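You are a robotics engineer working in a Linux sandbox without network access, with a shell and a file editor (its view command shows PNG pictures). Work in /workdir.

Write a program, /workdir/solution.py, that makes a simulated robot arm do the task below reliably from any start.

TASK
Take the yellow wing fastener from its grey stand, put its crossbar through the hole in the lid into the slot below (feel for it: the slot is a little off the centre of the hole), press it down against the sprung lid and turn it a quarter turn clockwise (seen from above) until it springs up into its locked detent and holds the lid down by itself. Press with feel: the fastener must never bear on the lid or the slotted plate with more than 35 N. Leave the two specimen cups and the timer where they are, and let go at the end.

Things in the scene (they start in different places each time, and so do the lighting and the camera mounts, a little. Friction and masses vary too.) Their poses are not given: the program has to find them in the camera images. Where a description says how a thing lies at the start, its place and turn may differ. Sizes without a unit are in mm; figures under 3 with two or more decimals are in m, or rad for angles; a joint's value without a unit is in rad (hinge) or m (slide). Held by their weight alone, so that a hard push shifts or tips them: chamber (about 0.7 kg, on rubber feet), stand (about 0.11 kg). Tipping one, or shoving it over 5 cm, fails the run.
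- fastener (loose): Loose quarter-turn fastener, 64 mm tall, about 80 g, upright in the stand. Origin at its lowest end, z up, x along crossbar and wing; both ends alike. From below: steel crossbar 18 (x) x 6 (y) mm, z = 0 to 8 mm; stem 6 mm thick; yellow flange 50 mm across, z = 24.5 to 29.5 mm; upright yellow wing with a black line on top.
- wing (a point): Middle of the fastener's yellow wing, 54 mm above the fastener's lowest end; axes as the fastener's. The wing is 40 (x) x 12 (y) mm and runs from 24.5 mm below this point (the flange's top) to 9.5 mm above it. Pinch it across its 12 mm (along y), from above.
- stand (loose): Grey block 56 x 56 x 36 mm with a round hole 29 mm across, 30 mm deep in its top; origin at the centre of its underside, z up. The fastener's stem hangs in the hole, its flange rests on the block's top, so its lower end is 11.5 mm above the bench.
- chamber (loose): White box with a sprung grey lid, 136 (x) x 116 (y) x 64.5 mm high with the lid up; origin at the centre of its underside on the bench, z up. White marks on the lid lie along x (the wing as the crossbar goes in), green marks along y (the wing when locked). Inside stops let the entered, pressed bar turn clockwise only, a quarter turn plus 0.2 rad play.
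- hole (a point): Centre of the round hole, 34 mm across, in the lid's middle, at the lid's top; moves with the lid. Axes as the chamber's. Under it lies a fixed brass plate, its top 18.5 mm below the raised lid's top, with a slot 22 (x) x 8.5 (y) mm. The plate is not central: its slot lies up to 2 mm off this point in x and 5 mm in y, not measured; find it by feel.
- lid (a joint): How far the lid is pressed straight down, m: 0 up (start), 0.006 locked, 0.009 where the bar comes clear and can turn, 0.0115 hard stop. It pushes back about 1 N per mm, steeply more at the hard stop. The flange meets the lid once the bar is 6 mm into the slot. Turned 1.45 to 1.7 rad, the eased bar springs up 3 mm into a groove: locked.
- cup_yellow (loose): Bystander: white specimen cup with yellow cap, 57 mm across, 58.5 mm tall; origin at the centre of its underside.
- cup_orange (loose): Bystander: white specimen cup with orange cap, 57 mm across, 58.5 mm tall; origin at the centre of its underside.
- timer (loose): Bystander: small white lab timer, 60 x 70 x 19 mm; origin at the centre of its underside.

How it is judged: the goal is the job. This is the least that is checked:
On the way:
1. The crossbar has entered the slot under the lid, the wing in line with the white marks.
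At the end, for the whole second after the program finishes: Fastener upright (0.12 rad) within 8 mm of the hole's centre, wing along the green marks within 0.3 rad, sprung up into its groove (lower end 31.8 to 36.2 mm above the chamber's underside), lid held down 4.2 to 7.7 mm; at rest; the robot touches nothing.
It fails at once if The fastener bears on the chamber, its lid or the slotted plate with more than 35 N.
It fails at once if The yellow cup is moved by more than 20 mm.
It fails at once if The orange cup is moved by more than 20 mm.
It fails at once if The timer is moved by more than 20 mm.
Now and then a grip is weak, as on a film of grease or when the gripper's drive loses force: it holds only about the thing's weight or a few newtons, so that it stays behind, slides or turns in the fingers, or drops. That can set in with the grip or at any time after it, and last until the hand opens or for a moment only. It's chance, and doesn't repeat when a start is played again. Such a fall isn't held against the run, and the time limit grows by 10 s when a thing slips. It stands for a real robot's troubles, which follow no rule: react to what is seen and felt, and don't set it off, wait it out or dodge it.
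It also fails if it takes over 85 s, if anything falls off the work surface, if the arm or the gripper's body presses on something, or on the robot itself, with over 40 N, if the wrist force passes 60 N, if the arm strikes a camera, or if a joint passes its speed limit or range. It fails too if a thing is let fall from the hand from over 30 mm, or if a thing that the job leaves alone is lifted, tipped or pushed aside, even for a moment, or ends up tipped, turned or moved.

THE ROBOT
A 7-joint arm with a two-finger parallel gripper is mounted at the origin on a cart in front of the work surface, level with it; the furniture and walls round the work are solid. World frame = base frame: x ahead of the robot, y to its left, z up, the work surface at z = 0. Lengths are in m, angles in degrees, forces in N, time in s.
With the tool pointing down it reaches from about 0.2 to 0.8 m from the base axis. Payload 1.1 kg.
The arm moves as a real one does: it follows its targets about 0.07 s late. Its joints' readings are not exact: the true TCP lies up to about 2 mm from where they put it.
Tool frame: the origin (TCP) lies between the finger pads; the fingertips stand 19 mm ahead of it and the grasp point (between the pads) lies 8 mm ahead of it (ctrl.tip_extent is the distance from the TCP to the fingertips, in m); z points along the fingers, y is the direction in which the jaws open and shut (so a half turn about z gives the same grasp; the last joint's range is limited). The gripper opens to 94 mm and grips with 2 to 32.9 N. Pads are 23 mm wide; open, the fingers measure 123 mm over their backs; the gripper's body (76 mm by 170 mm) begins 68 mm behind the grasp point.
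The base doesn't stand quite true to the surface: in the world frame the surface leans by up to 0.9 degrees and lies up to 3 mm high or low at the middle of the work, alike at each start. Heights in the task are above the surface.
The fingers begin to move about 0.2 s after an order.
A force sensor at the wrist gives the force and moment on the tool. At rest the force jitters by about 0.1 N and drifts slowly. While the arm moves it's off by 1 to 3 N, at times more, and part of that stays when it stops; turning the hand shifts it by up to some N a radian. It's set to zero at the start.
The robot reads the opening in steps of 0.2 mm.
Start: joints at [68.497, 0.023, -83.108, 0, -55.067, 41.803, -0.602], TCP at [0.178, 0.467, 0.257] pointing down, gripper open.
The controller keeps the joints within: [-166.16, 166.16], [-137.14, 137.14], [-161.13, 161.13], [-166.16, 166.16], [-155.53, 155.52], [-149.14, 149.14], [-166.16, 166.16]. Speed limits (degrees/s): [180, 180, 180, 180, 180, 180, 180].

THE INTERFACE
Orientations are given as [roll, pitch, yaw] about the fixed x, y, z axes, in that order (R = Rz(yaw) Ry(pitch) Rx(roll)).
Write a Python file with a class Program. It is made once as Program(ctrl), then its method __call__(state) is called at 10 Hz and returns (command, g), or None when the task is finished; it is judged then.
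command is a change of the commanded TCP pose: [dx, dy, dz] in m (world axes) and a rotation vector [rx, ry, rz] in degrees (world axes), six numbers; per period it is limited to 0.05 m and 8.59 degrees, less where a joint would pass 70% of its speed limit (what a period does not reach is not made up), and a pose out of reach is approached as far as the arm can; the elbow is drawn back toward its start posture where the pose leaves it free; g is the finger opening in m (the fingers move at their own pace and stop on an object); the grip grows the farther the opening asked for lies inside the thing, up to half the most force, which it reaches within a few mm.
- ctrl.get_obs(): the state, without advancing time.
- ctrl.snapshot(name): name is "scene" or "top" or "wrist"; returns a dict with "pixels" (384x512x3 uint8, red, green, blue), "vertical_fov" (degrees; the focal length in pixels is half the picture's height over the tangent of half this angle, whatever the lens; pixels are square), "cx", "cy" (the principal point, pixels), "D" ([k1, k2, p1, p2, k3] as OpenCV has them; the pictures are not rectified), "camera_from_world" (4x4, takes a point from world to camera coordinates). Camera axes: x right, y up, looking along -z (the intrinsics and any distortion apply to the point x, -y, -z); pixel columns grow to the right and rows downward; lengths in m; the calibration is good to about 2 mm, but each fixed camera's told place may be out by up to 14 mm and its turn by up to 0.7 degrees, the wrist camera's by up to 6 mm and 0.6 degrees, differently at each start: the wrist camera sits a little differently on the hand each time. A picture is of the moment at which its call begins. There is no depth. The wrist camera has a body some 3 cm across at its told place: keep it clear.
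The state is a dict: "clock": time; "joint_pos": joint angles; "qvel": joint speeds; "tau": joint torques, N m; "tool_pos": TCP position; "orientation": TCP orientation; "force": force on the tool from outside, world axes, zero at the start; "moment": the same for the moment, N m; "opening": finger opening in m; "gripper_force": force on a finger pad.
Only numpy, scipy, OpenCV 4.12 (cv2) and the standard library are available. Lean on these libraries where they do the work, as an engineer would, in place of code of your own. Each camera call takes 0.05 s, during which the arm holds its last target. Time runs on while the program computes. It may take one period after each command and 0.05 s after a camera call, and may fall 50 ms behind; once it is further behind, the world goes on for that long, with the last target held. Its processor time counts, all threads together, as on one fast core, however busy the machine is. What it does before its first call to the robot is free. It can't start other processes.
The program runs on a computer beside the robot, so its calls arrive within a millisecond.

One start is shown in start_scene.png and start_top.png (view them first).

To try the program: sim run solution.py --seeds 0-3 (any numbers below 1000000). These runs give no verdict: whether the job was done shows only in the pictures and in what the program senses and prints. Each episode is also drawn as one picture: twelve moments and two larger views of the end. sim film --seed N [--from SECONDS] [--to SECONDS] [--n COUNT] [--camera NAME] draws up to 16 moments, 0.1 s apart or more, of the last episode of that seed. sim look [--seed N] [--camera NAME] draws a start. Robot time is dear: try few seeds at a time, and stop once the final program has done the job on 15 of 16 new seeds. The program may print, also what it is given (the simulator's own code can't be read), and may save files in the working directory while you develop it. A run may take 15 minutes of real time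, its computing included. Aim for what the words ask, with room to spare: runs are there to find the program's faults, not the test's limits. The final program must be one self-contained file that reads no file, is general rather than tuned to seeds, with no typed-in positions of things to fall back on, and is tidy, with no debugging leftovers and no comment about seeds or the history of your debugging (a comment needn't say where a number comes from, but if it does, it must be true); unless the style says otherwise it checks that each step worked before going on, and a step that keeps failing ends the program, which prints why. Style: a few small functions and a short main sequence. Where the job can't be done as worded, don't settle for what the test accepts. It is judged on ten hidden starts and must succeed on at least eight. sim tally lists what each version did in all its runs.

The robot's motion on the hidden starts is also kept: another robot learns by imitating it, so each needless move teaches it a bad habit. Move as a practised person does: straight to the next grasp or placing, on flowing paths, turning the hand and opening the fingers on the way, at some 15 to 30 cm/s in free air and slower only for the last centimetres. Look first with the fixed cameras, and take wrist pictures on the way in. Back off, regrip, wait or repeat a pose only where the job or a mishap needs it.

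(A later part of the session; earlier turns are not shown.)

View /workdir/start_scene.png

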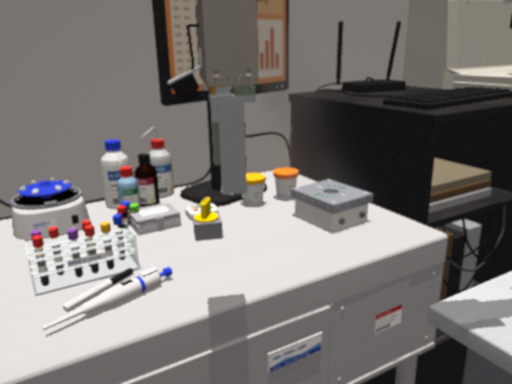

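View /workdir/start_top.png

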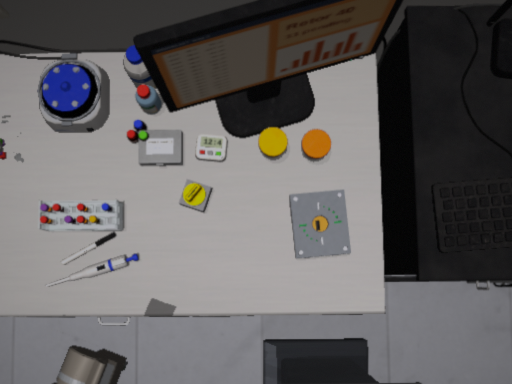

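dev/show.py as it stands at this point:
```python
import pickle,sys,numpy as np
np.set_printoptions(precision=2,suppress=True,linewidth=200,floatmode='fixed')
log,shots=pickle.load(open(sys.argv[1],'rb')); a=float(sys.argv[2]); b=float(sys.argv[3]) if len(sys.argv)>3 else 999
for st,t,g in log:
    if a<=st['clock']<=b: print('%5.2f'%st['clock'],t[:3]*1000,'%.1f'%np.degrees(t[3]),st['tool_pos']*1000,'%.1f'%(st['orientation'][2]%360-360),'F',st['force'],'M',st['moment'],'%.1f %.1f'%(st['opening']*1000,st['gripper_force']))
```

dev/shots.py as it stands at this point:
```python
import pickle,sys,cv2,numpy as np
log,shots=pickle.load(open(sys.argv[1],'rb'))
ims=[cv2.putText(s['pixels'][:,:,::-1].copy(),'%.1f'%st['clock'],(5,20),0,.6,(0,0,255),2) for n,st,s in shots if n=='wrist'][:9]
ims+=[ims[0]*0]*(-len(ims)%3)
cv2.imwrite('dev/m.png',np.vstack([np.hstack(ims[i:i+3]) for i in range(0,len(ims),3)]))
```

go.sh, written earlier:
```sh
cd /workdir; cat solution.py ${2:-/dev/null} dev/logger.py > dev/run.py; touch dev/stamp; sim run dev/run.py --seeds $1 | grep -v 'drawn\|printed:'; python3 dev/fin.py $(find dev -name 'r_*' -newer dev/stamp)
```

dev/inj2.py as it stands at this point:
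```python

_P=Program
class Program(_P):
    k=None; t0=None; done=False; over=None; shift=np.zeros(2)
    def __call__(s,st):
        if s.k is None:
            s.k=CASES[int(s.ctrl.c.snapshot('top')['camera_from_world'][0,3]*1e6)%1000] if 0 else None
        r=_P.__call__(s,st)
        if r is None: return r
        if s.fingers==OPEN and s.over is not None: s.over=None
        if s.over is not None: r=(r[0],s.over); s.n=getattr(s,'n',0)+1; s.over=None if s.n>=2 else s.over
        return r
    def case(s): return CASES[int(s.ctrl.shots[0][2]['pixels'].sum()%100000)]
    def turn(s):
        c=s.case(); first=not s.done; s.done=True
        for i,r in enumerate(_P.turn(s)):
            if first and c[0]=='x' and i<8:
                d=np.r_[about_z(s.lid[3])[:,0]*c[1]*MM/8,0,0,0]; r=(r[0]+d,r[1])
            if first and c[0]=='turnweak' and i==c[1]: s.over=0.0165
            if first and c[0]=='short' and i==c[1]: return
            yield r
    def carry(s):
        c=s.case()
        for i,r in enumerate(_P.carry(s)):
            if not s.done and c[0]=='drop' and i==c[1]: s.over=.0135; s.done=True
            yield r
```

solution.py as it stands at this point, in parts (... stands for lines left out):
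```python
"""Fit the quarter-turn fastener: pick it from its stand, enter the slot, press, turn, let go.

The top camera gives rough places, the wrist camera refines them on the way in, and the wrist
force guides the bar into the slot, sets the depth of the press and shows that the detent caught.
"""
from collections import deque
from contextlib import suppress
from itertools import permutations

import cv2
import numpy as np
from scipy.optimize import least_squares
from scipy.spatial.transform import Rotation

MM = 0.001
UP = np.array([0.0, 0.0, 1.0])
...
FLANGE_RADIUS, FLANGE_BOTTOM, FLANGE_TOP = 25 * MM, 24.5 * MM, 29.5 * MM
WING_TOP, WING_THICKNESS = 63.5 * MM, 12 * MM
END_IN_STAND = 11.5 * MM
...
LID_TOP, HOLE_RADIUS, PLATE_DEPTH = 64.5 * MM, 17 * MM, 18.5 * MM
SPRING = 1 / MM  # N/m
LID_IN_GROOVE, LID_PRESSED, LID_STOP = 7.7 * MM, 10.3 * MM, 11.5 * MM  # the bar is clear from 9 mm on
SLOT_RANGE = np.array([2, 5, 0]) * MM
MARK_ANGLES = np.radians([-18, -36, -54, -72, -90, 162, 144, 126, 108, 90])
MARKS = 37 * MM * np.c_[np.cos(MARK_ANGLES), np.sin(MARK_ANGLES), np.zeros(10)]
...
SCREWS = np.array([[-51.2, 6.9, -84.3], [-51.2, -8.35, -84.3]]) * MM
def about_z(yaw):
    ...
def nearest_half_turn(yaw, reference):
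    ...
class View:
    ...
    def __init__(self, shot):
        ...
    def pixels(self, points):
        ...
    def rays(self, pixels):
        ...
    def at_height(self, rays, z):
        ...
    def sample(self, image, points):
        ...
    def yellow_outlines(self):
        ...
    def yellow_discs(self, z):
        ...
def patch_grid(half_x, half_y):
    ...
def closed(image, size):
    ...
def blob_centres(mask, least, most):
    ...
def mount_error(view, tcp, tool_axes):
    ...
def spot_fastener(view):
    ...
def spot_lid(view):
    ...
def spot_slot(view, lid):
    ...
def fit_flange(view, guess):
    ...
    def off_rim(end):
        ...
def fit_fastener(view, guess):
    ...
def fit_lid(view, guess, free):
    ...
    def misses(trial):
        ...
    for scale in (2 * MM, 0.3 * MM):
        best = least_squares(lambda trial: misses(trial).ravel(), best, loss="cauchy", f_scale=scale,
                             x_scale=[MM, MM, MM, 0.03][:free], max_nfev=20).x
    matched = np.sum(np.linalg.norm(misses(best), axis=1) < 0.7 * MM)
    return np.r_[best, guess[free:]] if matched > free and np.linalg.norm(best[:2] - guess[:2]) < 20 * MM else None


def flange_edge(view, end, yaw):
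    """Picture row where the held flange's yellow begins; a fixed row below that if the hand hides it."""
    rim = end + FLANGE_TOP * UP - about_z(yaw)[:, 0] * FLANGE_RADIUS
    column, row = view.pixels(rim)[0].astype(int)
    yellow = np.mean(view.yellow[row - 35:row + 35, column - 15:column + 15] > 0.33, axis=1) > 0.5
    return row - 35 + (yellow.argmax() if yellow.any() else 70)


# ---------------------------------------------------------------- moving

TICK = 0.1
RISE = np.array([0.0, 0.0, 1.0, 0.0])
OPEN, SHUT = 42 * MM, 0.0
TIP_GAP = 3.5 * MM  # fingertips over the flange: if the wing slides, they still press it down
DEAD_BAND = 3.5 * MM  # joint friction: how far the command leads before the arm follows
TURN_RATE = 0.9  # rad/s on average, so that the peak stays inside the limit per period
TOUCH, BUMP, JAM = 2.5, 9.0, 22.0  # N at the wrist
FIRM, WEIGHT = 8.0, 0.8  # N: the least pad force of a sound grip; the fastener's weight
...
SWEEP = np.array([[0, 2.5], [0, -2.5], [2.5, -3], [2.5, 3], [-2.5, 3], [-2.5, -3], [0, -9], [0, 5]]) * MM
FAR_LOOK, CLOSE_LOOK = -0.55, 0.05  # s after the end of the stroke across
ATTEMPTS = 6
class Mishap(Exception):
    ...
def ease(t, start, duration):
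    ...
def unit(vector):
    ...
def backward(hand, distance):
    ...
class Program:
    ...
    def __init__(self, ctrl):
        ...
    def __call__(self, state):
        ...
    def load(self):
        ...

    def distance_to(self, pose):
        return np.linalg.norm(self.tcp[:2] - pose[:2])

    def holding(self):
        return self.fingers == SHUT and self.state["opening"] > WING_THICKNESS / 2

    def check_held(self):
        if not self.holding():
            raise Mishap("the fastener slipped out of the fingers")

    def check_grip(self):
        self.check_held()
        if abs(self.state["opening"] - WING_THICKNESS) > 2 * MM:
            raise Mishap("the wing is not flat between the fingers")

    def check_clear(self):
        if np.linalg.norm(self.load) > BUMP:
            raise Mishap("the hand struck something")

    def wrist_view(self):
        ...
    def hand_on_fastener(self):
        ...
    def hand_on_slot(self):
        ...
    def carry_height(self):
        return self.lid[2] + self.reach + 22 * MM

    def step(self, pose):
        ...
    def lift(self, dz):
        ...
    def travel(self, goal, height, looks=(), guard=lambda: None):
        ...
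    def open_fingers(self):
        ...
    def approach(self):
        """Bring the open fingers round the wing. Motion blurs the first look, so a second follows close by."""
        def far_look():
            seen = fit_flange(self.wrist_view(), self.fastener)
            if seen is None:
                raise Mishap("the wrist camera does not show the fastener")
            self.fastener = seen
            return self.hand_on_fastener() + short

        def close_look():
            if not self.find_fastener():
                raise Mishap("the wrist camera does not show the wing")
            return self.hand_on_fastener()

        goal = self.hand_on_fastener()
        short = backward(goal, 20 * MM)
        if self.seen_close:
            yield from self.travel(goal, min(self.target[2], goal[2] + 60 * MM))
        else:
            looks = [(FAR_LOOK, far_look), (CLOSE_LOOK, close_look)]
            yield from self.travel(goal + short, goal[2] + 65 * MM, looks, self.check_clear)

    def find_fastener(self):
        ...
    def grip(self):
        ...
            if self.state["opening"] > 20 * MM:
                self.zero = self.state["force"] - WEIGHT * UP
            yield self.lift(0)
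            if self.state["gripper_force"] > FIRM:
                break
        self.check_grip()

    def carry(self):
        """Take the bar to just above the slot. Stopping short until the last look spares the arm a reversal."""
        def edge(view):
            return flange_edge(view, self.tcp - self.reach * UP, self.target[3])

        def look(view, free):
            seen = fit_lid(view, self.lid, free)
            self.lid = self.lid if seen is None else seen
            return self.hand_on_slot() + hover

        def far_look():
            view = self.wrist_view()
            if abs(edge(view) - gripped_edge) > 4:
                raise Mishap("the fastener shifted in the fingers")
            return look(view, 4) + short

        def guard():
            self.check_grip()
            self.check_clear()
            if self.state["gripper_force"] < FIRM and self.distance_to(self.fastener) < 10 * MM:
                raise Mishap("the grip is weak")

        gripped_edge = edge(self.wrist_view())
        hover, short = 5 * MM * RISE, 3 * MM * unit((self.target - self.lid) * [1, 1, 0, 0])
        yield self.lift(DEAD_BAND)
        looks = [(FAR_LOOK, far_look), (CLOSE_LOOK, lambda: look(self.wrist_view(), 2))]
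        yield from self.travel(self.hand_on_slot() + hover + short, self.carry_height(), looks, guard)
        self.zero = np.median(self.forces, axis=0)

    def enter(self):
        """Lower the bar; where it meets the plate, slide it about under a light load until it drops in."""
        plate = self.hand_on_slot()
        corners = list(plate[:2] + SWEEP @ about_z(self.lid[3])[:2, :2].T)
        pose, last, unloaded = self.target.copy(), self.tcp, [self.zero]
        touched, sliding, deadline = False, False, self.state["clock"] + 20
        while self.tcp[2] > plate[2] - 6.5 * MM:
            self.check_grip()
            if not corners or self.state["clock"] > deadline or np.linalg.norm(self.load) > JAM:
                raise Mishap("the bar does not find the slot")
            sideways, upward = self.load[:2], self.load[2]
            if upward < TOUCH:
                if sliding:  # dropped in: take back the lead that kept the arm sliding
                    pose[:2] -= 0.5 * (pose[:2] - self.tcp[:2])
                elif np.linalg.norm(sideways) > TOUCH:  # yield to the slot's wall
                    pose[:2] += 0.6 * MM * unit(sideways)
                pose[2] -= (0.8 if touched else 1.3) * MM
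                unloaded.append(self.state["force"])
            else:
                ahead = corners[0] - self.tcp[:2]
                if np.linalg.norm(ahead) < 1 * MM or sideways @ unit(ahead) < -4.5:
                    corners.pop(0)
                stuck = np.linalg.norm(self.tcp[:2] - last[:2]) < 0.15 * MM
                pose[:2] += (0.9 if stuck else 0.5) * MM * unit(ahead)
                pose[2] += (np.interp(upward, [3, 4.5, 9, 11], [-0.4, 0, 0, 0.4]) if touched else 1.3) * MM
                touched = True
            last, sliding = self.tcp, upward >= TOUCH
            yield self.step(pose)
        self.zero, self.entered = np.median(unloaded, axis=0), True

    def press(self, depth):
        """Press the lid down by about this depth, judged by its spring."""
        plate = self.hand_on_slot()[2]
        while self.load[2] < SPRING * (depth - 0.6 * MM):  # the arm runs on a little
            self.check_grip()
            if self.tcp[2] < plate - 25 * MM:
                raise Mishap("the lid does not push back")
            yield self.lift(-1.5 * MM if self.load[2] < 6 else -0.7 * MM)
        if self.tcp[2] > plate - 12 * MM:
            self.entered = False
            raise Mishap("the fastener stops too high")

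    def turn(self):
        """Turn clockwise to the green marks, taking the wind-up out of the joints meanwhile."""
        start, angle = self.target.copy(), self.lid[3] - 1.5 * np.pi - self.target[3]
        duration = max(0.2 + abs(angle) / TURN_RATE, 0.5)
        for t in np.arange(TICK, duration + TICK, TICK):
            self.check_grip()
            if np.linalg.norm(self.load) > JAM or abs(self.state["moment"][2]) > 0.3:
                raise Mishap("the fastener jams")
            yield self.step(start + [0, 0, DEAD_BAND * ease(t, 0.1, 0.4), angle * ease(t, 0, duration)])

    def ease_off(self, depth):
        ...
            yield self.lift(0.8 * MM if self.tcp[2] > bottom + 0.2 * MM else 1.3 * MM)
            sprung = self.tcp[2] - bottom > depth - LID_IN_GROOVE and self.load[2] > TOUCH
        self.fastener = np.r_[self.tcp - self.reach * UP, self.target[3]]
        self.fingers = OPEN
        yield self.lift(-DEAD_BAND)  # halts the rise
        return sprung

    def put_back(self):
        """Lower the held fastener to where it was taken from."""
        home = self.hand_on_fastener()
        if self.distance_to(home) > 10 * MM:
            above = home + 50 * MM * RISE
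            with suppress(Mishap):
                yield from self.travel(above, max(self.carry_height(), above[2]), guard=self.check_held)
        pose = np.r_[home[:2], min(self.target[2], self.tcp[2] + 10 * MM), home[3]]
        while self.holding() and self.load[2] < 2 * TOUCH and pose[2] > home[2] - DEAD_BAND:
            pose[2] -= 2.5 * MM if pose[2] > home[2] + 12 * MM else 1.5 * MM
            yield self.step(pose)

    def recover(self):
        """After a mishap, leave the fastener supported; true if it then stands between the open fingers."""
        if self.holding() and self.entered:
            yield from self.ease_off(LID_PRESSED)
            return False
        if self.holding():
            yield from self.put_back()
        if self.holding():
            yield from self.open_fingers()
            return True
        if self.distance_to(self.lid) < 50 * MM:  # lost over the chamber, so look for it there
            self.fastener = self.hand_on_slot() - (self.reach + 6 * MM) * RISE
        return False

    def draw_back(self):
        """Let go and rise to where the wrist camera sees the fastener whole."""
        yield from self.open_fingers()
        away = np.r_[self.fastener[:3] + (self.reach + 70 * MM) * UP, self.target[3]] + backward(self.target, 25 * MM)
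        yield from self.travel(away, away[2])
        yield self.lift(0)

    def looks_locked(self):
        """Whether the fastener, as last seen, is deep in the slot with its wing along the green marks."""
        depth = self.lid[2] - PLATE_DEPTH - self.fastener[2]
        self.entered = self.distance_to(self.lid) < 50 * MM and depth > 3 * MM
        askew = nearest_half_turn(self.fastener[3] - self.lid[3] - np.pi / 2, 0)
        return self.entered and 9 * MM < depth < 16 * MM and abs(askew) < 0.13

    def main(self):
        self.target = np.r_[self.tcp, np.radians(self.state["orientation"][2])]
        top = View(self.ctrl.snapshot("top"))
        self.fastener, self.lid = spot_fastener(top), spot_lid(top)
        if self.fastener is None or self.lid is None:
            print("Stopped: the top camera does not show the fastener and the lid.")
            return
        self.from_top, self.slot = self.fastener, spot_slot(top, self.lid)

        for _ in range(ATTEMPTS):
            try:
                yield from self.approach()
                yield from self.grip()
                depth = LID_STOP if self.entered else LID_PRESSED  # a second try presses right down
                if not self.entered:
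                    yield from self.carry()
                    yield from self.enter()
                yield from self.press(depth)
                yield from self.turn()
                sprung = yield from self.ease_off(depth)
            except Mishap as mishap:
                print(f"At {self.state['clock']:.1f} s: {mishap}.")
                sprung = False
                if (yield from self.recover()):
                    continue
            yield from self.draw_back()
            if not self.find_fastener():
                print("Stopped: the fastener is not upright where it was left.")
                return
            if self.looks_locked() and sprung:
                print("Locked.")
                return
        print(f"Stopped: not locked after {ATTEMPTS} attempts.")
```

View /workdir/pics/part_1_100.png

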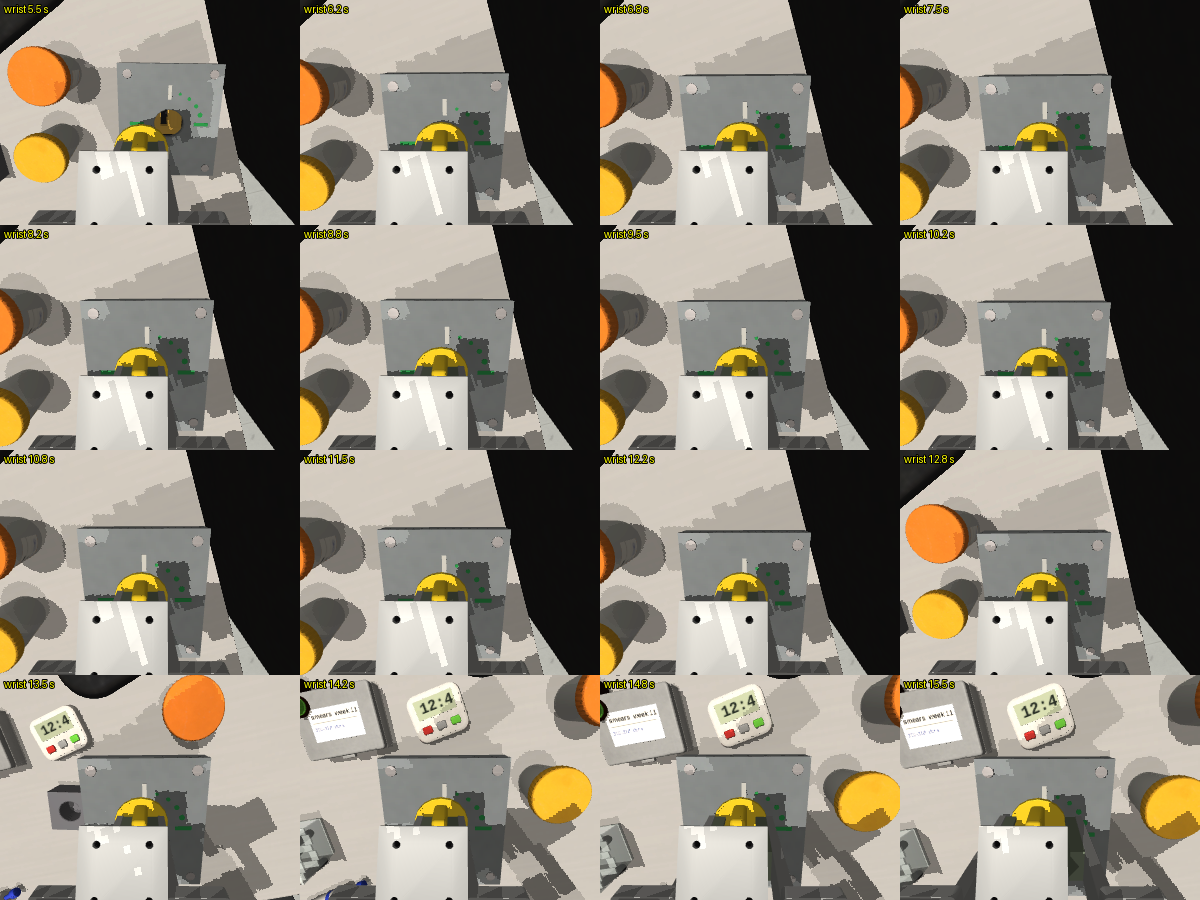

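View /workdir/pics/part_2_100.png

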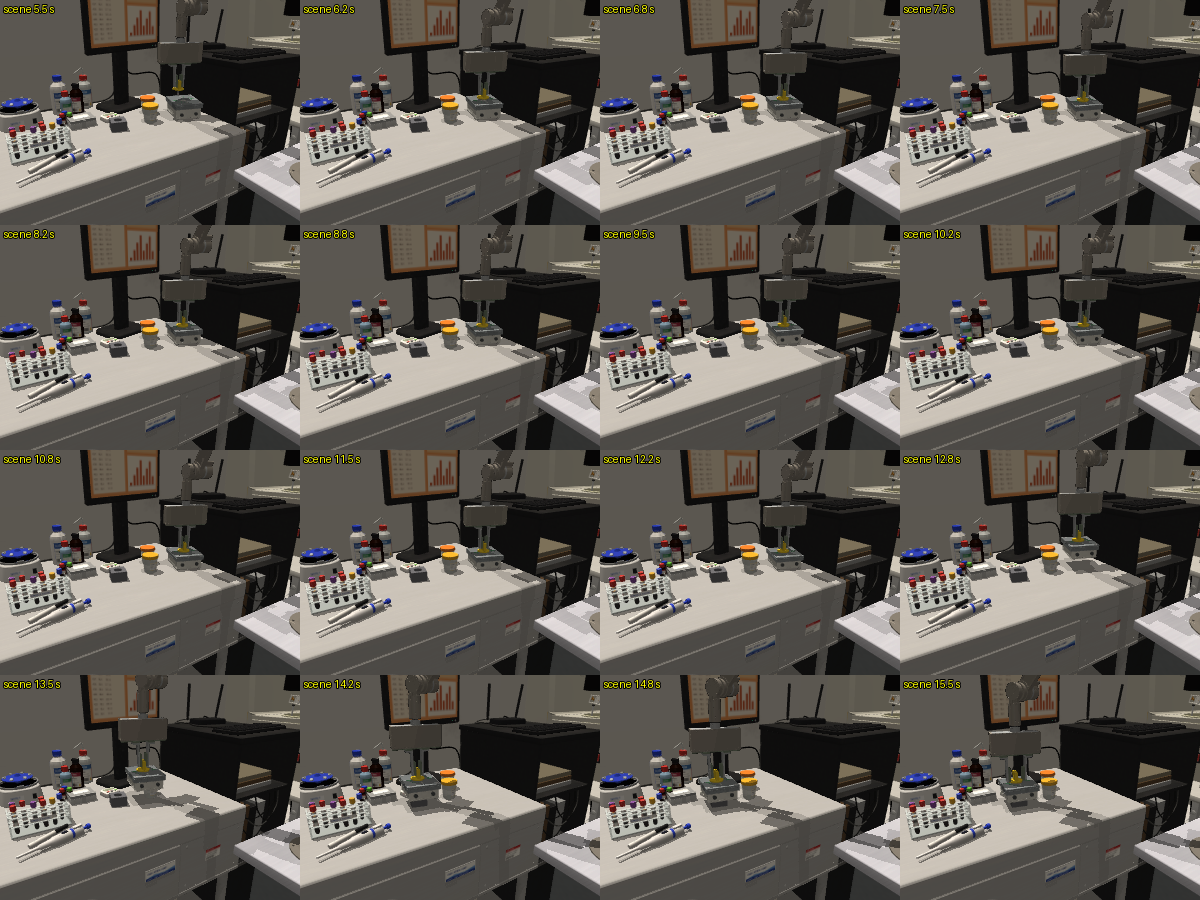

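```bash
cd /workdir; cat > dev/inj.py <<'E'

_P=Program
class Program(_P):
    def recover(s):
        print(s.fastener*1e3,s.lid*1e3,s.slot*1e3,s.hand_on_slot()*1e3,s.zero); s.script=iter([]); yield s.lift(0)
E
bash dev/go.sh 100 dev/inj.py; f=$(ls -t dev/r_*|head -1); python3 dev/show.py $f 2.6 12.2 | cut -c1-130 | awk 'NR<12||NR>30'; python3 dev/shots.py $f
```

View /workdir/dev/m.png

```text
seed 100: ran (14.4 s)
  peaks (forces smoothed over 0.04 s; joint_speed as a share of its limit): {'wrist_N': 10.17, 'joint_speed': 0.41}
    Locked.
    /workdir/dev/r_2222.pkl
1 run
dev/r_2222.pkl slot [2.  3.7] lid moved [-1.74  0.48 -6.39  0.15] fastener vs slot [-3.99  1.49 32.95 90.8 ]
 2.65 [558.97 306.93  76.68] -189.9 [550.71 308.92  97.35] -189.4 F [-0.81  0.62 -0.02] M [0.02 0.02 0.00] 42.0 0.0
 2.75 [562.99 306.78  68.72] -190.2 [553.85 307.01  82.59] -189.7 F [-1.15 -0.20  0.49] M [0.02 0.01 0.00] 42.0 0.0
 2.85 [563.54 306.76  63.70] -190.2 [557.04 305.21  69.62] -190.0 F [-0.65  0.38 -0.27] M [-0.00  0.01  0.01] 42.0 0.0
 2.95 [563.54 306.76  61.39] -190.2 [561.13 305.53  63.49] -190.2 F [-1.03  0.18  0.06] M [ 0.02 -0.01  0.01] 42.0 0.0
 3.05 [563.54 306.76  61.39] -190.2 [562.58 306.13  61.47] -190.2 F [-0.76  0.10  0.53] M [0.02 0.01 0.00] 42.0 0.0
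 3.15 [563.54 306.76  61.39] -190.2 [563.27 306.51  61.33] -190.2 F [-0.52  0.54  0.62] M [0.02 0.01 0.01] 42.0 0.0
 3.25 [563.54 306.76  61.39] -190.2 [563.33 306.54  61.34] -190.2 F [-0.58  0.80  0.24] M [0.01 0.01 0.01] 42.0 0.0
 3.35 [563.54 306.76  61.39] -190.2 [563.86 306.82  61.93] -190.2 F [-0.40  0.87 -0.13] M [0.02 0.02 0.00] 29.3 0.0
 3.45 [563.54 306.76  64.89] -190.2 [564.25 307.03  62.32] -190.2 F [-1.11 -0.35  1.36] M [-0.13  0.10 -0.02] 11.9 16.4
 3.60 [564.20 307.12  67.69] -190.2 [564.46 307.12  62.47] -190.2 F [-0.98  0.46 -0.58] M [0.02 0.03 0.00] 11.9 16.4
 3.70 [565.52 307.83  75.67] -190.2 [565.38 307.63  64.27] -190.2 F [-0.92  0.36 -0.29] M [ 0.02  0.01 -0.00] 11.9 16.5
 5.75 [560.46  12.19 117.71] -198.9 [559.41  13.58 132.46] -198.9 F [-0.64 -0.23 -0.43] M [-0.03  0.06  0.00] 11.9 16.4
 5.85 [560.61  12.14 110.49] -198.9 [560.36  11.86 127.49] -198.9 F [-0.25  0.34  0.19] M [-0.00  0.00  0.02] 11.9 16.4
 6.00 [560.97  12.00 105.10] -198.9 [560.52  11.87 118.06] -198.9 F [-0.45  0.53  0.18] M [0.02 0.01 0.00] 11.9 16.5
 6.10 [561.39  11.83 102.55] -198.9 [560.98  11.90 110.75] -198.9 F [-0.43  0.32 -0.13] M [0.01 0.00 0.01] 11.9 16.5
 6.20 [561.66  11.73 102.43] -198.9 [560.75  11.89 104.95] -198.9 F [-0.51  0.91 -0.58] M [0.02 0.02 0.01] 11.9 16.4
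 6.30 [561.69  11.71 102.43] -198.9 [561.16  11.89 102.87] -198.9 F [-0.91  0.54 -0.35] M [0.01 0.00 0.01] 11.9 16.4
 6.40 [561.69  11.71 101.13] -198.9 [561.31  11.90 102.68] -198.9 F [-0.94  0.57 -0.44] M [0.01 0.02 0.01] 11.9 16.5
 6.50 [561.69  11.71  99.83] -198.9 [561.54  11.89 102.71] -198.9 F [-1.14  0.59 -0.30] M [0.02 0.03 0.01] 11.9 16.4
 6.60 [561.69  11.71  98.53] -198.9 [562.38  11.90 102.17] -198.9 F [-0.74  0.40 -0.19] M [0.02 0.01 0.01] 11.9 16.4
 6.70 [561.69  11.71  97.23] -198.9 [562.46  11.90 100.75] -198.9 F [-0.04  0.66 -0.20] M [0.02 0.00 0.02] 11.9 16.4
 6.80 [561.69  11.71  95.93] -198.9 [562.02  11.89  98.99] -198.9 F [-0.96  0.32 -0.79] M [0.02 0.01 0.01] 11.9 16.5
 6.90 [561.69  11.71  94.63] -198.9 [561.94  11.89  97.57] -198.9 F [-1.07  0.66 -0.77] M [0.01 0.02 0.00] 11.9 16.4
 7.00 [561.69  11.71  93.33] -198.9 [561.92  11.88  96.24] -198.9 F [-0.30  0.66 -0.35] M [0.02 0.01 0.01] 11.9 16.4
 7.10 [561.69  11.71  92.03] -198.9 [561.93  11.90  94.97] -198.9 F [-0.12  0.27 -1.04] M [0.02 0.00 0.00] 11.9 16.4
 7.20 [561.69  11.71  90.73] -198.9 [561.91  11.90  93.64] -198.9 F [-0.43  0.35 -0.94] M [0.01 0.01 0.00] 11.9 16.5
 7.30 [561.69  11.71  89.43] -198.9 [561.89  11.90  92.34] -198.9 F [-0.35  0.22  0.06] M [-0.00  0.03 -0.00] 11.9 16.4
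 7.40 [561.69  11.71  88.13] -198.9 [561.94  11.89  91.26] -198.9 F [-1.17  0.59  0.36] M [-0.00  0.09 -0.02] 11.9 16.5
 7.50 [561.69  11.71  86.63] -198.9 [562.07  11.90  90.21] -198.9 F [-0.85  0.45  1.67] M [-0.04  0.14 -0.01] 11.9 16.5
 7.60 [561.69  11.71  85.13] -198.9 [562.16  11.88  89.01] -198.9 F [-1.14  0.37  3.18] M [-0.08  0.19 -0.01] 11.9 16.5
 7.70 [561.69  11.71  83.63] -198.9 [562.42  11.88  87.59] -198.9 F [-1.06 -0.45  3.19] M [-0.21  0.12 -0.00] 11.9 16.5
 7.80 [561.69  11.71  82.13] -198.9 [562.44  11.87  85.92] -198.9 F [-0.81 -0.38  3.50] M [-0.22  0.08  0.00] 11.9 16.5
 7.90 [561.69  11.71  80.63] -198.9 [562.35  11.88  84.21] -198.9 F [-0.70 -0.49  3.35] M [-0.14  0.06 -0.00] 11.9 16.5
 8.00 [561.69  11.71  79.13] -198.9 [562.33  11.87  82.74] -198.9 F [-0.67  0.24  4.52] M [-0.14  0.10  0.00] 11.9 17.1
 8.10 [561.69  11.71  77.63] -198.9 [562.32  11.88  81.45] -198.9 F [-1.29 -0.21  5.58] M [-0.18  0.16 -0.01] 11.9 17.7
 8.20 [561.69  11.71  76.93] -198.9 [562.32  11.87  80.19] -198.9 F [-1.29 -0.10  6.87] M [-0.19  0.23  0.01] 11.9 18.3
 8.30 [561.69  11.71  76.23] -198.9 [562.31  11.87  79.18] -198.9 F [-1.25  0.12  7.61] M [-0.21  0.29 -0.01] 11.9 18.9
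 8.40 [561.69  11.71  75.53] -198.9 [562.30  11.87  78.68] -198.9 F [-1.57  0.10  8.38] M [-0.22  0.35 -0.00] 11.9 19.0
 8.50 [561.69  11.71  74.83] -198.9 [562.32  11.85  78.17] -198.9 F [-1.89  0.12  8.84] M [-0.22  0.39 -0.01] 11.9 19.3
 8.60 [561.69  11.71  74.13] -198.9 [562.31  11.87  77.59] -198.9 F [-2.10  0.12  9.32] M [-0.23  0.42 -0.01] 11.9 19.6
 8.70 [561.69  11.71  74.13] -199.4 [562.31  11.87  77.02] -198.9 F [-2.12  0.20 10.02] M [-0.25  0.47 -0.02] 11.9 20.0
 8.80 [561.69  11.71  74.64] -201.2 [562.37  11.89  76.63] -199.0 F [-1.74 -0.02  9.94] M [-0.26  0.41  0.00] 11.9 20.2
 8.90 [561.69  11.71  75.88] -204.0 [562.95  11.86  76.71] -200.0 F [-1.08 -0.32  9.92] M [-0.32  0.22  0.03] 11.9 20.1
 9.00 [561.69  11.71  77.11] -207.9 [563.28  11.85  76.79] -202.2 F [ 0.56 -0.84 10.28] M [-0.34  0.01  0.05] 11.9 20.1
 9.10 [561.69  11.71  77.63] -212.8 [563.34  11.86  76.81] -205.4 F [-0.48 -0.72 10.24] M [-0.34 -0.07  0.05] 11.9 20.3
 9.20 [561.69  11.71  77.63] -218.4 [563.33  11.87  76.79] -209.6 F [ 0.54 -0.82 10.33] M [-0.34 -0.05  0.06] 11.9 20.7
 9.30 [561.69  11.71  77.63] -224.7 [563.32  11.84  76.80] -214.8 F [ 0.55 -1.31  9.09] M [-0.34 -0.01  0.06] 11.9 20.9
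 9.40 [561.69  11.71  77.63] -231.5 [563.31  11.85  76.80] -220.6 F [ 0.57 -0.39 10.33] M [-0.34  0.02  0.06] 11.9 21.0
 9.50 [561.69  11.71  77.63] -238.6 [563.29  11.85  76.79] -227.1 F [-0.15  0.64 10.41] M [-0.33  0.07  0.05] 11.9 21.1
 9.60 [561.69  11.71  77.63] -245.8 [563.30  11.87  76.79] -234.0 F [0.74 0.04 9.88] M [-0.33  0.09  0.07] 11.9 21.1
 9.70 [561.69  11.71  77.63] -253.1 [563.27  11.83  76.78] -241.2 F [ 0.77 -1.40 10.71] M [-0.31  0.12  0.06] 11.9 21.2
 9.80 [561.69  11.71  77.63] -260.0 [563.27  11.85  76.79] -248.4 F [-0.28  0.33 10.02] M [-0.30  0.14  0.06] 11.9 21.2
 9.90 [561.69  11.71  77.63] -266.6 [563.25  11.84  76.77] -255.5 F [-0.88 -0.34 10.23] M [-0.28  0.17  0.06] 11.9 21.3
10.00 [561.69  11.71  77.63] -272.5 [563.23  11.84  76.76] -262.3 F [-0.20 -0.99 10.66] M [-0.28  0.20  0.06] 11.9 21.3
10.10 [561.69  11.71  77.63] -277.7 [563.24  11.84  76.78] -268.6 F [-1.02 -0.46 10.02] M [-0.25  0.22  0.05] 11.9 21.4
10.20 [561.69  11.71  77.63] -282.0 [563.22  11.85  76.75] -274.2 F [-1.43  0.27  9.32] M [-0.24  0.23  0.05] 11.9 21.4
10.30 [561.69  11.71  77.63] -285.4 [563.15  11.88  76.74] -279.1 F [-1.04  0.51  9.01] M [-0.18  0.35  0.07] 11.9 21.5
10.40 [561.69  11.71  77.63] -287.6 [562.96  11.87  76.74] -283.1 F [-2.22  0.64 10.43] M [-0.10  0.46  0.06] 11.9 21.6
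10.50 [561.69  11.71  77.63] -288.7 [562.77  11.89  76.72] -286.0 F [-1.52 -0.09 10.10] M [-0.01  0.59  0.07] 11.9 21.7
10.60 [561.69  11.71  77.63] -288.9 [562.61  11.91  76.69] -287.8 F [-2.47  1.13 10.78] M [0.09 0.70 0.08] 11.9 21.9
10.70 [561.69  11.71  78.93] -288.9 [562.54  11.91  76.70] -288.5 F [-2.60  1.26 10.01] M [0.12 0.75 0.08] 11.9 21.9
10.80 [561.69  11.71  80.23] -288.9 [562.51  11.91  76.70] -288.7 F [-1.72  1.31  9.77] M [0.12 0.60 0.07] 11.9 21.9
10.90 [561.69  11.71  81.53] -288.9 [562.48  11.89  76.74] -288.7 F [-0.52  1.41  9.49] M [0.10 0.32 0.05] 11.9 21.7
11.00 [561.69  11.71  82.83] -288.9 [562.43  11.91  76.77] -288.7 F [0.74 1.44 9.73] M [0.09 0.06 0.02] 11.9 21.2
11.10 [561.69  11.71  84.13] -288.9 [562.39  11.89  76.81] -288.7 F [1.91 1.29 9.97] M [ 0.08 -0.22  0.01] 11.9 20.8
11.20 [561.69  11.71  85.43] -288.9 [562.09  11.89  76.83] -288.7 F [2.24 1.55 9.95] M [ 0.05 -0.27 -0.00] 11.9 20.7
11.30 [561.69  11.71  86.23] -288.9 [562.04  11.90  77.78] -288.7 F [1.63 1.60 8.63] M [ 0.06 -0.20 -0.00] 11.9 20.6
11.40 [561.69  11.71  87.03] -288.9 [562.03  11.89  78.87] -288.7 F [2.14 1.21 7.68] M [ 0.05 -0.25  0.01] 11.9 20.3
11.50 [561.69  11.71  83.53] -288.9 [561.65  11.89  79.38] -288.7 F [2.17 1.44 7.26] M [ 0.03 -0.19  0.01] 11.9 20.2
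11.60 [561.69  11.71  83.53] -288.9 [561.54  11.88  79.51] -288.7 F [1.90 1.40 7.09] M [ 0.04 -0.20  0.01] 11.9 20.2
11.70 [561.69  11.71  83.53] -288.9 [561.54  11.90  79.52] -288.7 F [1.97 1.48 7.03] M [ 0.04 -0.21  0.01] 11.9 20.2
11.80 [562.44  11.73  86.03] -288.9 [562.05  11.83  79.59] -288.7 F [ 3.52 -0.18  6.76] M [-0.27 -0.68  0.03] 24.6 3.4
11.90 [563.94  11.76  93.17] -288.9 [562.07  11.87  79.55] -288.7 F [1.97 0.85 6.61] M [-0.06 -0.37  0.01] 39.2 3.1
12.00 [564.69  11.78 103.85] -288.9 [561.99  11.89  81.45] -288.7 F [0.92 1.67 0.20] M [ 0.01 -0.14  0.00] 41.6 0.0
12.10 [563.94  11.76 116.45] -288.9 [559.71  11.86  87.95] -288.8 F [-0.94  0.68 -0.80] M [0.02 0.00 0.01] 42.0 0.0
12.20 [562.97  13.30 129.05] -288.9 [562.04  11.90 102.60] -288.8 F [-0.51  1.12  0.37] M [ 0.02 -0.02  0.01] 42.0 0.0
```

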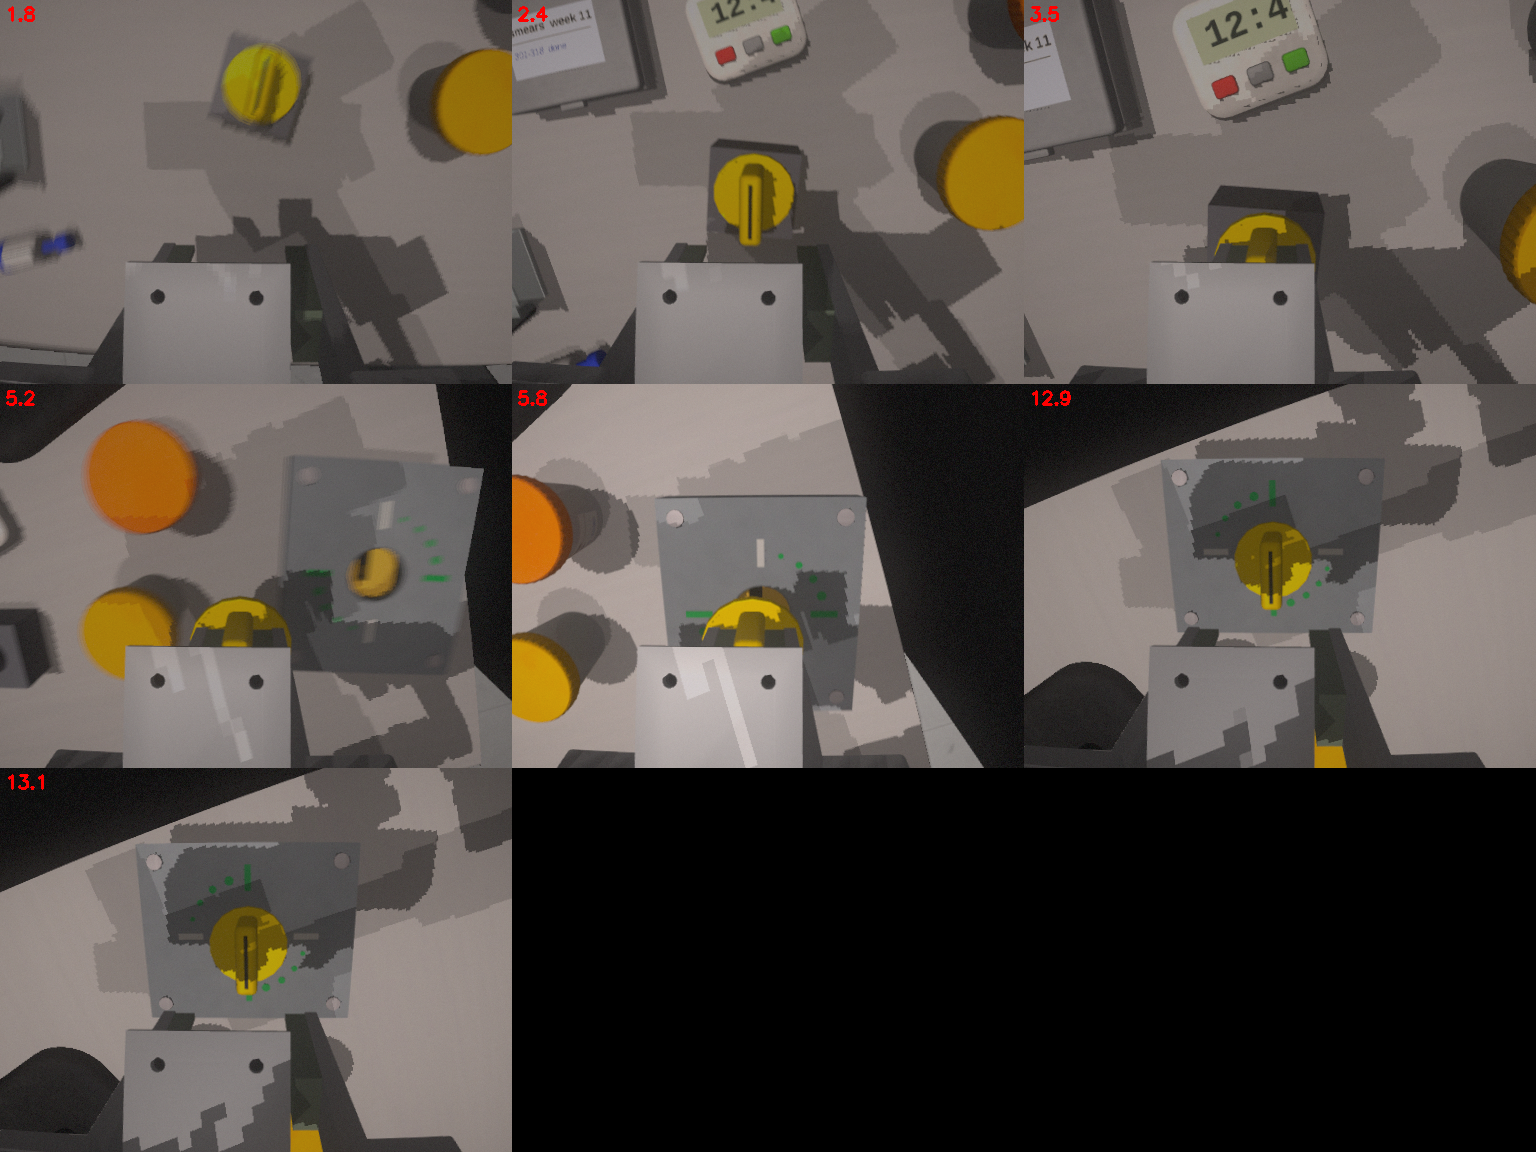

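```bash
cd /workdir; python3 - <<'E'
s=open('solution.py').read()
a=s.index("def flange_edge"); b=s.index("# ---------------------------------------------------------------- moving")
s=s[:a]+s[b:]
s=s.replace("return self.lid[2] + self.reach + 22 * MM","return self.lid[2] + self.reach + 27 * MM")
s=s.replace("yield from self.travel(goal, min(self.target[2], goal[2] + 60 * MM))","yield from self.travel(goal, min(self.target[2], goal[2] + 60 * MM), guard=self.check_clear)")
a=s.index("    def carry(self)"); b=s.index("    def turn(self)")
s=s[:a]+'''    def carry(self):
        """Take the bar into the lid's hole. Stopping short until the last look spares the arm a reversal."""
        def look(free):
            seen = fit_lid(self.wrist_view(), self.lid, free)
            self.lid = self.lid if seen is None else seen
            return self.hand_on_slot() + hover

        def guard():
            self.check_grip()
            self.check_clear()
            if self.state["gripper_force"] < FIRM and self.distance_to(self.fastener) < 10 * MM:
                raise Mishap("the grip is weak")

        hover, short = 10 * MM * RISE, 3 * MM * unit((self.target - self.lid) * [1, 1, 0, 0])
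        looks = [(FAR_LOOK, lambda: look(4) + short), (CLOSE_LOOK, lambda: look(2))]
        yield self.lift(DEAD_BAND)
        yield from self.travel(self.hand_on_slot() + hover + short, self.carry_height(), looks, guard)
        self.zero = np.median(self.forces, axis=0)

    def press(self, depth):
        """Lower until the load is the spring's at this lid depth; false if it came from the hard plate instead.

        The fastener may have slid in the fingers, so a high stop is judged by how gradually the load grew.
        """
        plate, lightly_at, unloaded = self.hand_on_slot()[2], self.tcp[2], [self.zero] * 3
        while self.load[2] < SPRING * (depth - 0.6 * MM):  # the arm runs on a little
            self.check_grip()
            if self.tcp[2] < plate - 27 * MM:
                raise Mishap("the lid does not push back")
            self.entered |= self.tcp[2] < plate - 8 * MM
            sideways, upward = self.load * [1, 1, 0], self.load[2]
            move = -np.interp(upward, [TOUCH, 5, 6.5], [1.5, 1.3, 0.7]) * MM * UP
            if upward < 6.5:
                lightly_at = self.tcp[2]
            if upward < TOUCH and np.linalg.norm(sideways) > TOUCH:  # give way to the slot's wall
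                move += 0.6 * MM * unit(sideways)
            elif upward < TOUCH / 2:
                unloaded.append(self.state["force"])
                self.zero = np.median(unloaded, axis=0)
            yield self.step(self.target + np.r_[move, 0])
        if self.tcp[2] > plate + 5 * MM and lightly_at - self.tcp[2] > 2.3 * MM:
            raise Mishap("the bar missed the hole")
        self.entered |= lightly_at - self.tcp[2] > 2.3 * MM
        return self.entered

    def slide(self, corners):
        """Slide the bar over the plate from corner to corner until the load goes: it has dropped in."""
        last, deadline = self.tcp, self.state["clock"] + 20
        yield self.lift(1.5 * MM)
        while self.load[2] > TOUCH:
            self.check_grip()
            if not corners or self.state["clock"] > deadline or np.linalg.norm(self.load) > JAM:
                raise Mishap("the bar does not find the slot")
            ahead = corners[0] - self.tcp[:2]
            if np.linalg.norm(ahead) < 1 * MM or self.load[:2] @ unit(ahead) < -5:
                corners.pop(0)
            stuck, last = np.linalg.norm(self.tcp[:2] - last[:2]) < 0.15 * MM, self.tcp
            upward = np.interp(self.load[2], [3, 4.5, 9, 12], [-0.4, 0, 0, 0.6])
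            yield self.step(self.target + np.r_[(0.9 if stuck else 0.5) * unit(ahead), upward, 0] * MM)
        lead = self.target[:2] - self.tcp[:2]
        yield self.step(self.target - np.r_[lead / 2, 0, 0])  # halts the slide

    def insert(self):
        """Press the bar through the slot, feeling for it if the bar lands on the plate."""
        corners = list(self.hand_on_slot()[:2] + SWEEP @ about_z(self.lid[3])[:2, :2].T)
        for _ in range(len(SWEEP)):
            if (yield from self.press(LID_PRESSED)):
                return
            yield from self.slide(corners)
        raise Mishap("the bar does not stay in the slot")

'''+s[b:]
a=s.index("    def put_back(self)"); b=s.index("    def looks_locked")
s=s[:a]+'''    def put_back(self):
        """Lower the held fastener to where it was taken from; true if it arrives there in the fingers."""
        def guard():
            if not self.holding() or self.load[2] < -2 * TOUCH:
                raise Mishap("the fastener does not come along")

        home = self.hand_on_fastener()
        if self.distance_to(home) > 10 * MM:
            above = home + 50 * MM * RISE
            try:
                yield from self.travel(above, max(self.carry_height(), above[2]), guard=guard)
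            except Mishap:
                return False
        pose = np.r_[home[:2], min(self.target[2], self.tcp[2] + 10 * MM), home[3]]
        while self.holding() and self.load[2] < 2 * TOUCH and pose[2] > home[2] - DEAD_BAND:
            pose[2] -= 2.5 * MM if pose[2] > home[2] + 12 * MM else 1.5 * MM
            yield self.step(pose)
        return self.holding() and self.tcp[2] < home[2] + 15 * MM

    def recover(self):
        """After a mishap, leave the fastener supported; true if it then stands between the open fingers."""
        if self.holding() and self.entered:
            yield from self.ease_off(LID_PRESSED)
        elif self.holding() and (yield from self.put_back()):
            yield from self.open_fingers()
            return True
        elif self.distance_to(self.lid) < 50 * MM:  # left on the chamber, so look for it there
            self.fastener = self.hand_on_slot() - (self.reach + 6 * MM) * RISE
        return False

    def draw_back(self):
        """Let go and rise to where the wrist camera sees the fastener whole."""
        yield from self.open_fingers()
        for _ in range(10):
            if self.load[2] < TOUCH:
                break
            yield self.lift(1.3 * MM)  # gently, while the fingertips still bear on the flange
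        away = np.r_[self.fastener[:3] + (self.reach + 70 * MM) * UP, self.target[3]]
        yield from self.travel(away + backward(away, 25 * MM), away[2])
        yield self.lift(0)

'''+s[b:]
s=s.replace('''    def check_held(self):
        if not self.holding():
            raise Mishap("the fastener slipped out of the fingers")

    def check_grip(self):
        self.check_held()
''','''    def check_grip(self):
        if not self.holding():
            raise Mishap("the fastener slipped out of the fingers")
''').replace("from contextlib import suppress\n","")
s=s.replace('''                if not self.entered:
                    yield from self.carry()
                    yield from self.enter()
                yield from self.press(depth)
''','''                if self.entered:
                    yield from self.press(depth)
                else:
                    yield from self.carry()
                    yield from self.insert()
''')
open('solution.py','w').write(s)
E
(echo "CASES={15486:('drop',24),54916:('slot',(0,2.5)),2222:('drop',14),76619:('slot',(-3,-2.5))}"; cat dev/inj2.py; cat <<'E'
_spot=spot_slot
def spot_slot(v,l):
    c=CASES[int(v.rgb.astype(np.uint64).sum()%100000)]
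    return _spot(v,l)+(np.r_[c[1],0]*MM if c[0]=='slot' else 0)
E
) > dev/inj.py; sed -i "s/s.n>=2/s.n>=(2 if s.case()[1]==24 else 1)/; s/s.over=.0135/s.over=.0125/" dev/inj.py;  bash dev/go.sh 5,8,11,100 dev/inj.py
```

```text
seed 5: ran (16.35 s)
  peaks (forces smoothed over 0.04 s; joint_speed as a share of its limit): {'wrist_N': 12.05, 'joint_speed': 0.41}
    Locked.
    /workdir/dev/r_54916.pkl
seed 8: ran (19.45 s)
  peaks (forces smoothed over 0.04 s; joint_speed as a share of its limit): {'wrist_N': 15.6, 'joint_speed': 0.41}
    Locked.
    /workdir/dev/r_76619.pkl
seed 11: ran (13.25 s)
  peaks (forces smoothed over 0.04 s; joint_speed as a share of its limit): {'wrist_N': 10.39, 'joint_speed': 0.41}
    Locked.
    /workdir/dev/r_15486.pkl
seed 100: ran (8.9 s)
  peaks (forces smoothed over 0.04 s; joint_speed as a share of its limit): {'wrist_N': 1.62, 'joint_speed': 0.17}
    At 5.3 s: the fastener slipped out of the fingers.
    Stopped: the fastener is not upright where it was left.
    /workdir/dev/r_2222.pkl
4 run
dev/r_15486.pkl slot [-1.4   4.56] lid moved [-2.    2.47 -7.27  0.24] fastener vs slot [-2.15  2.03 34.37 89.94]
dev/r_2222.pkl slot [2.  3.7] lid moved None fastener vs slot None
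dev/r_54916.pkl slot [-2.    3.53] lid moved [-1.2  -0.04 -6.75 -0.08] fastener vs slot [ 0.01  1.04 33.55 89.41]
dev/r_76619.pkl slot [1.49 3.91] lid moved [-1.7   0.48 -6.28 -0.27] fastener vs slot [ -3.03   1.75  33.71 -90.76]
```

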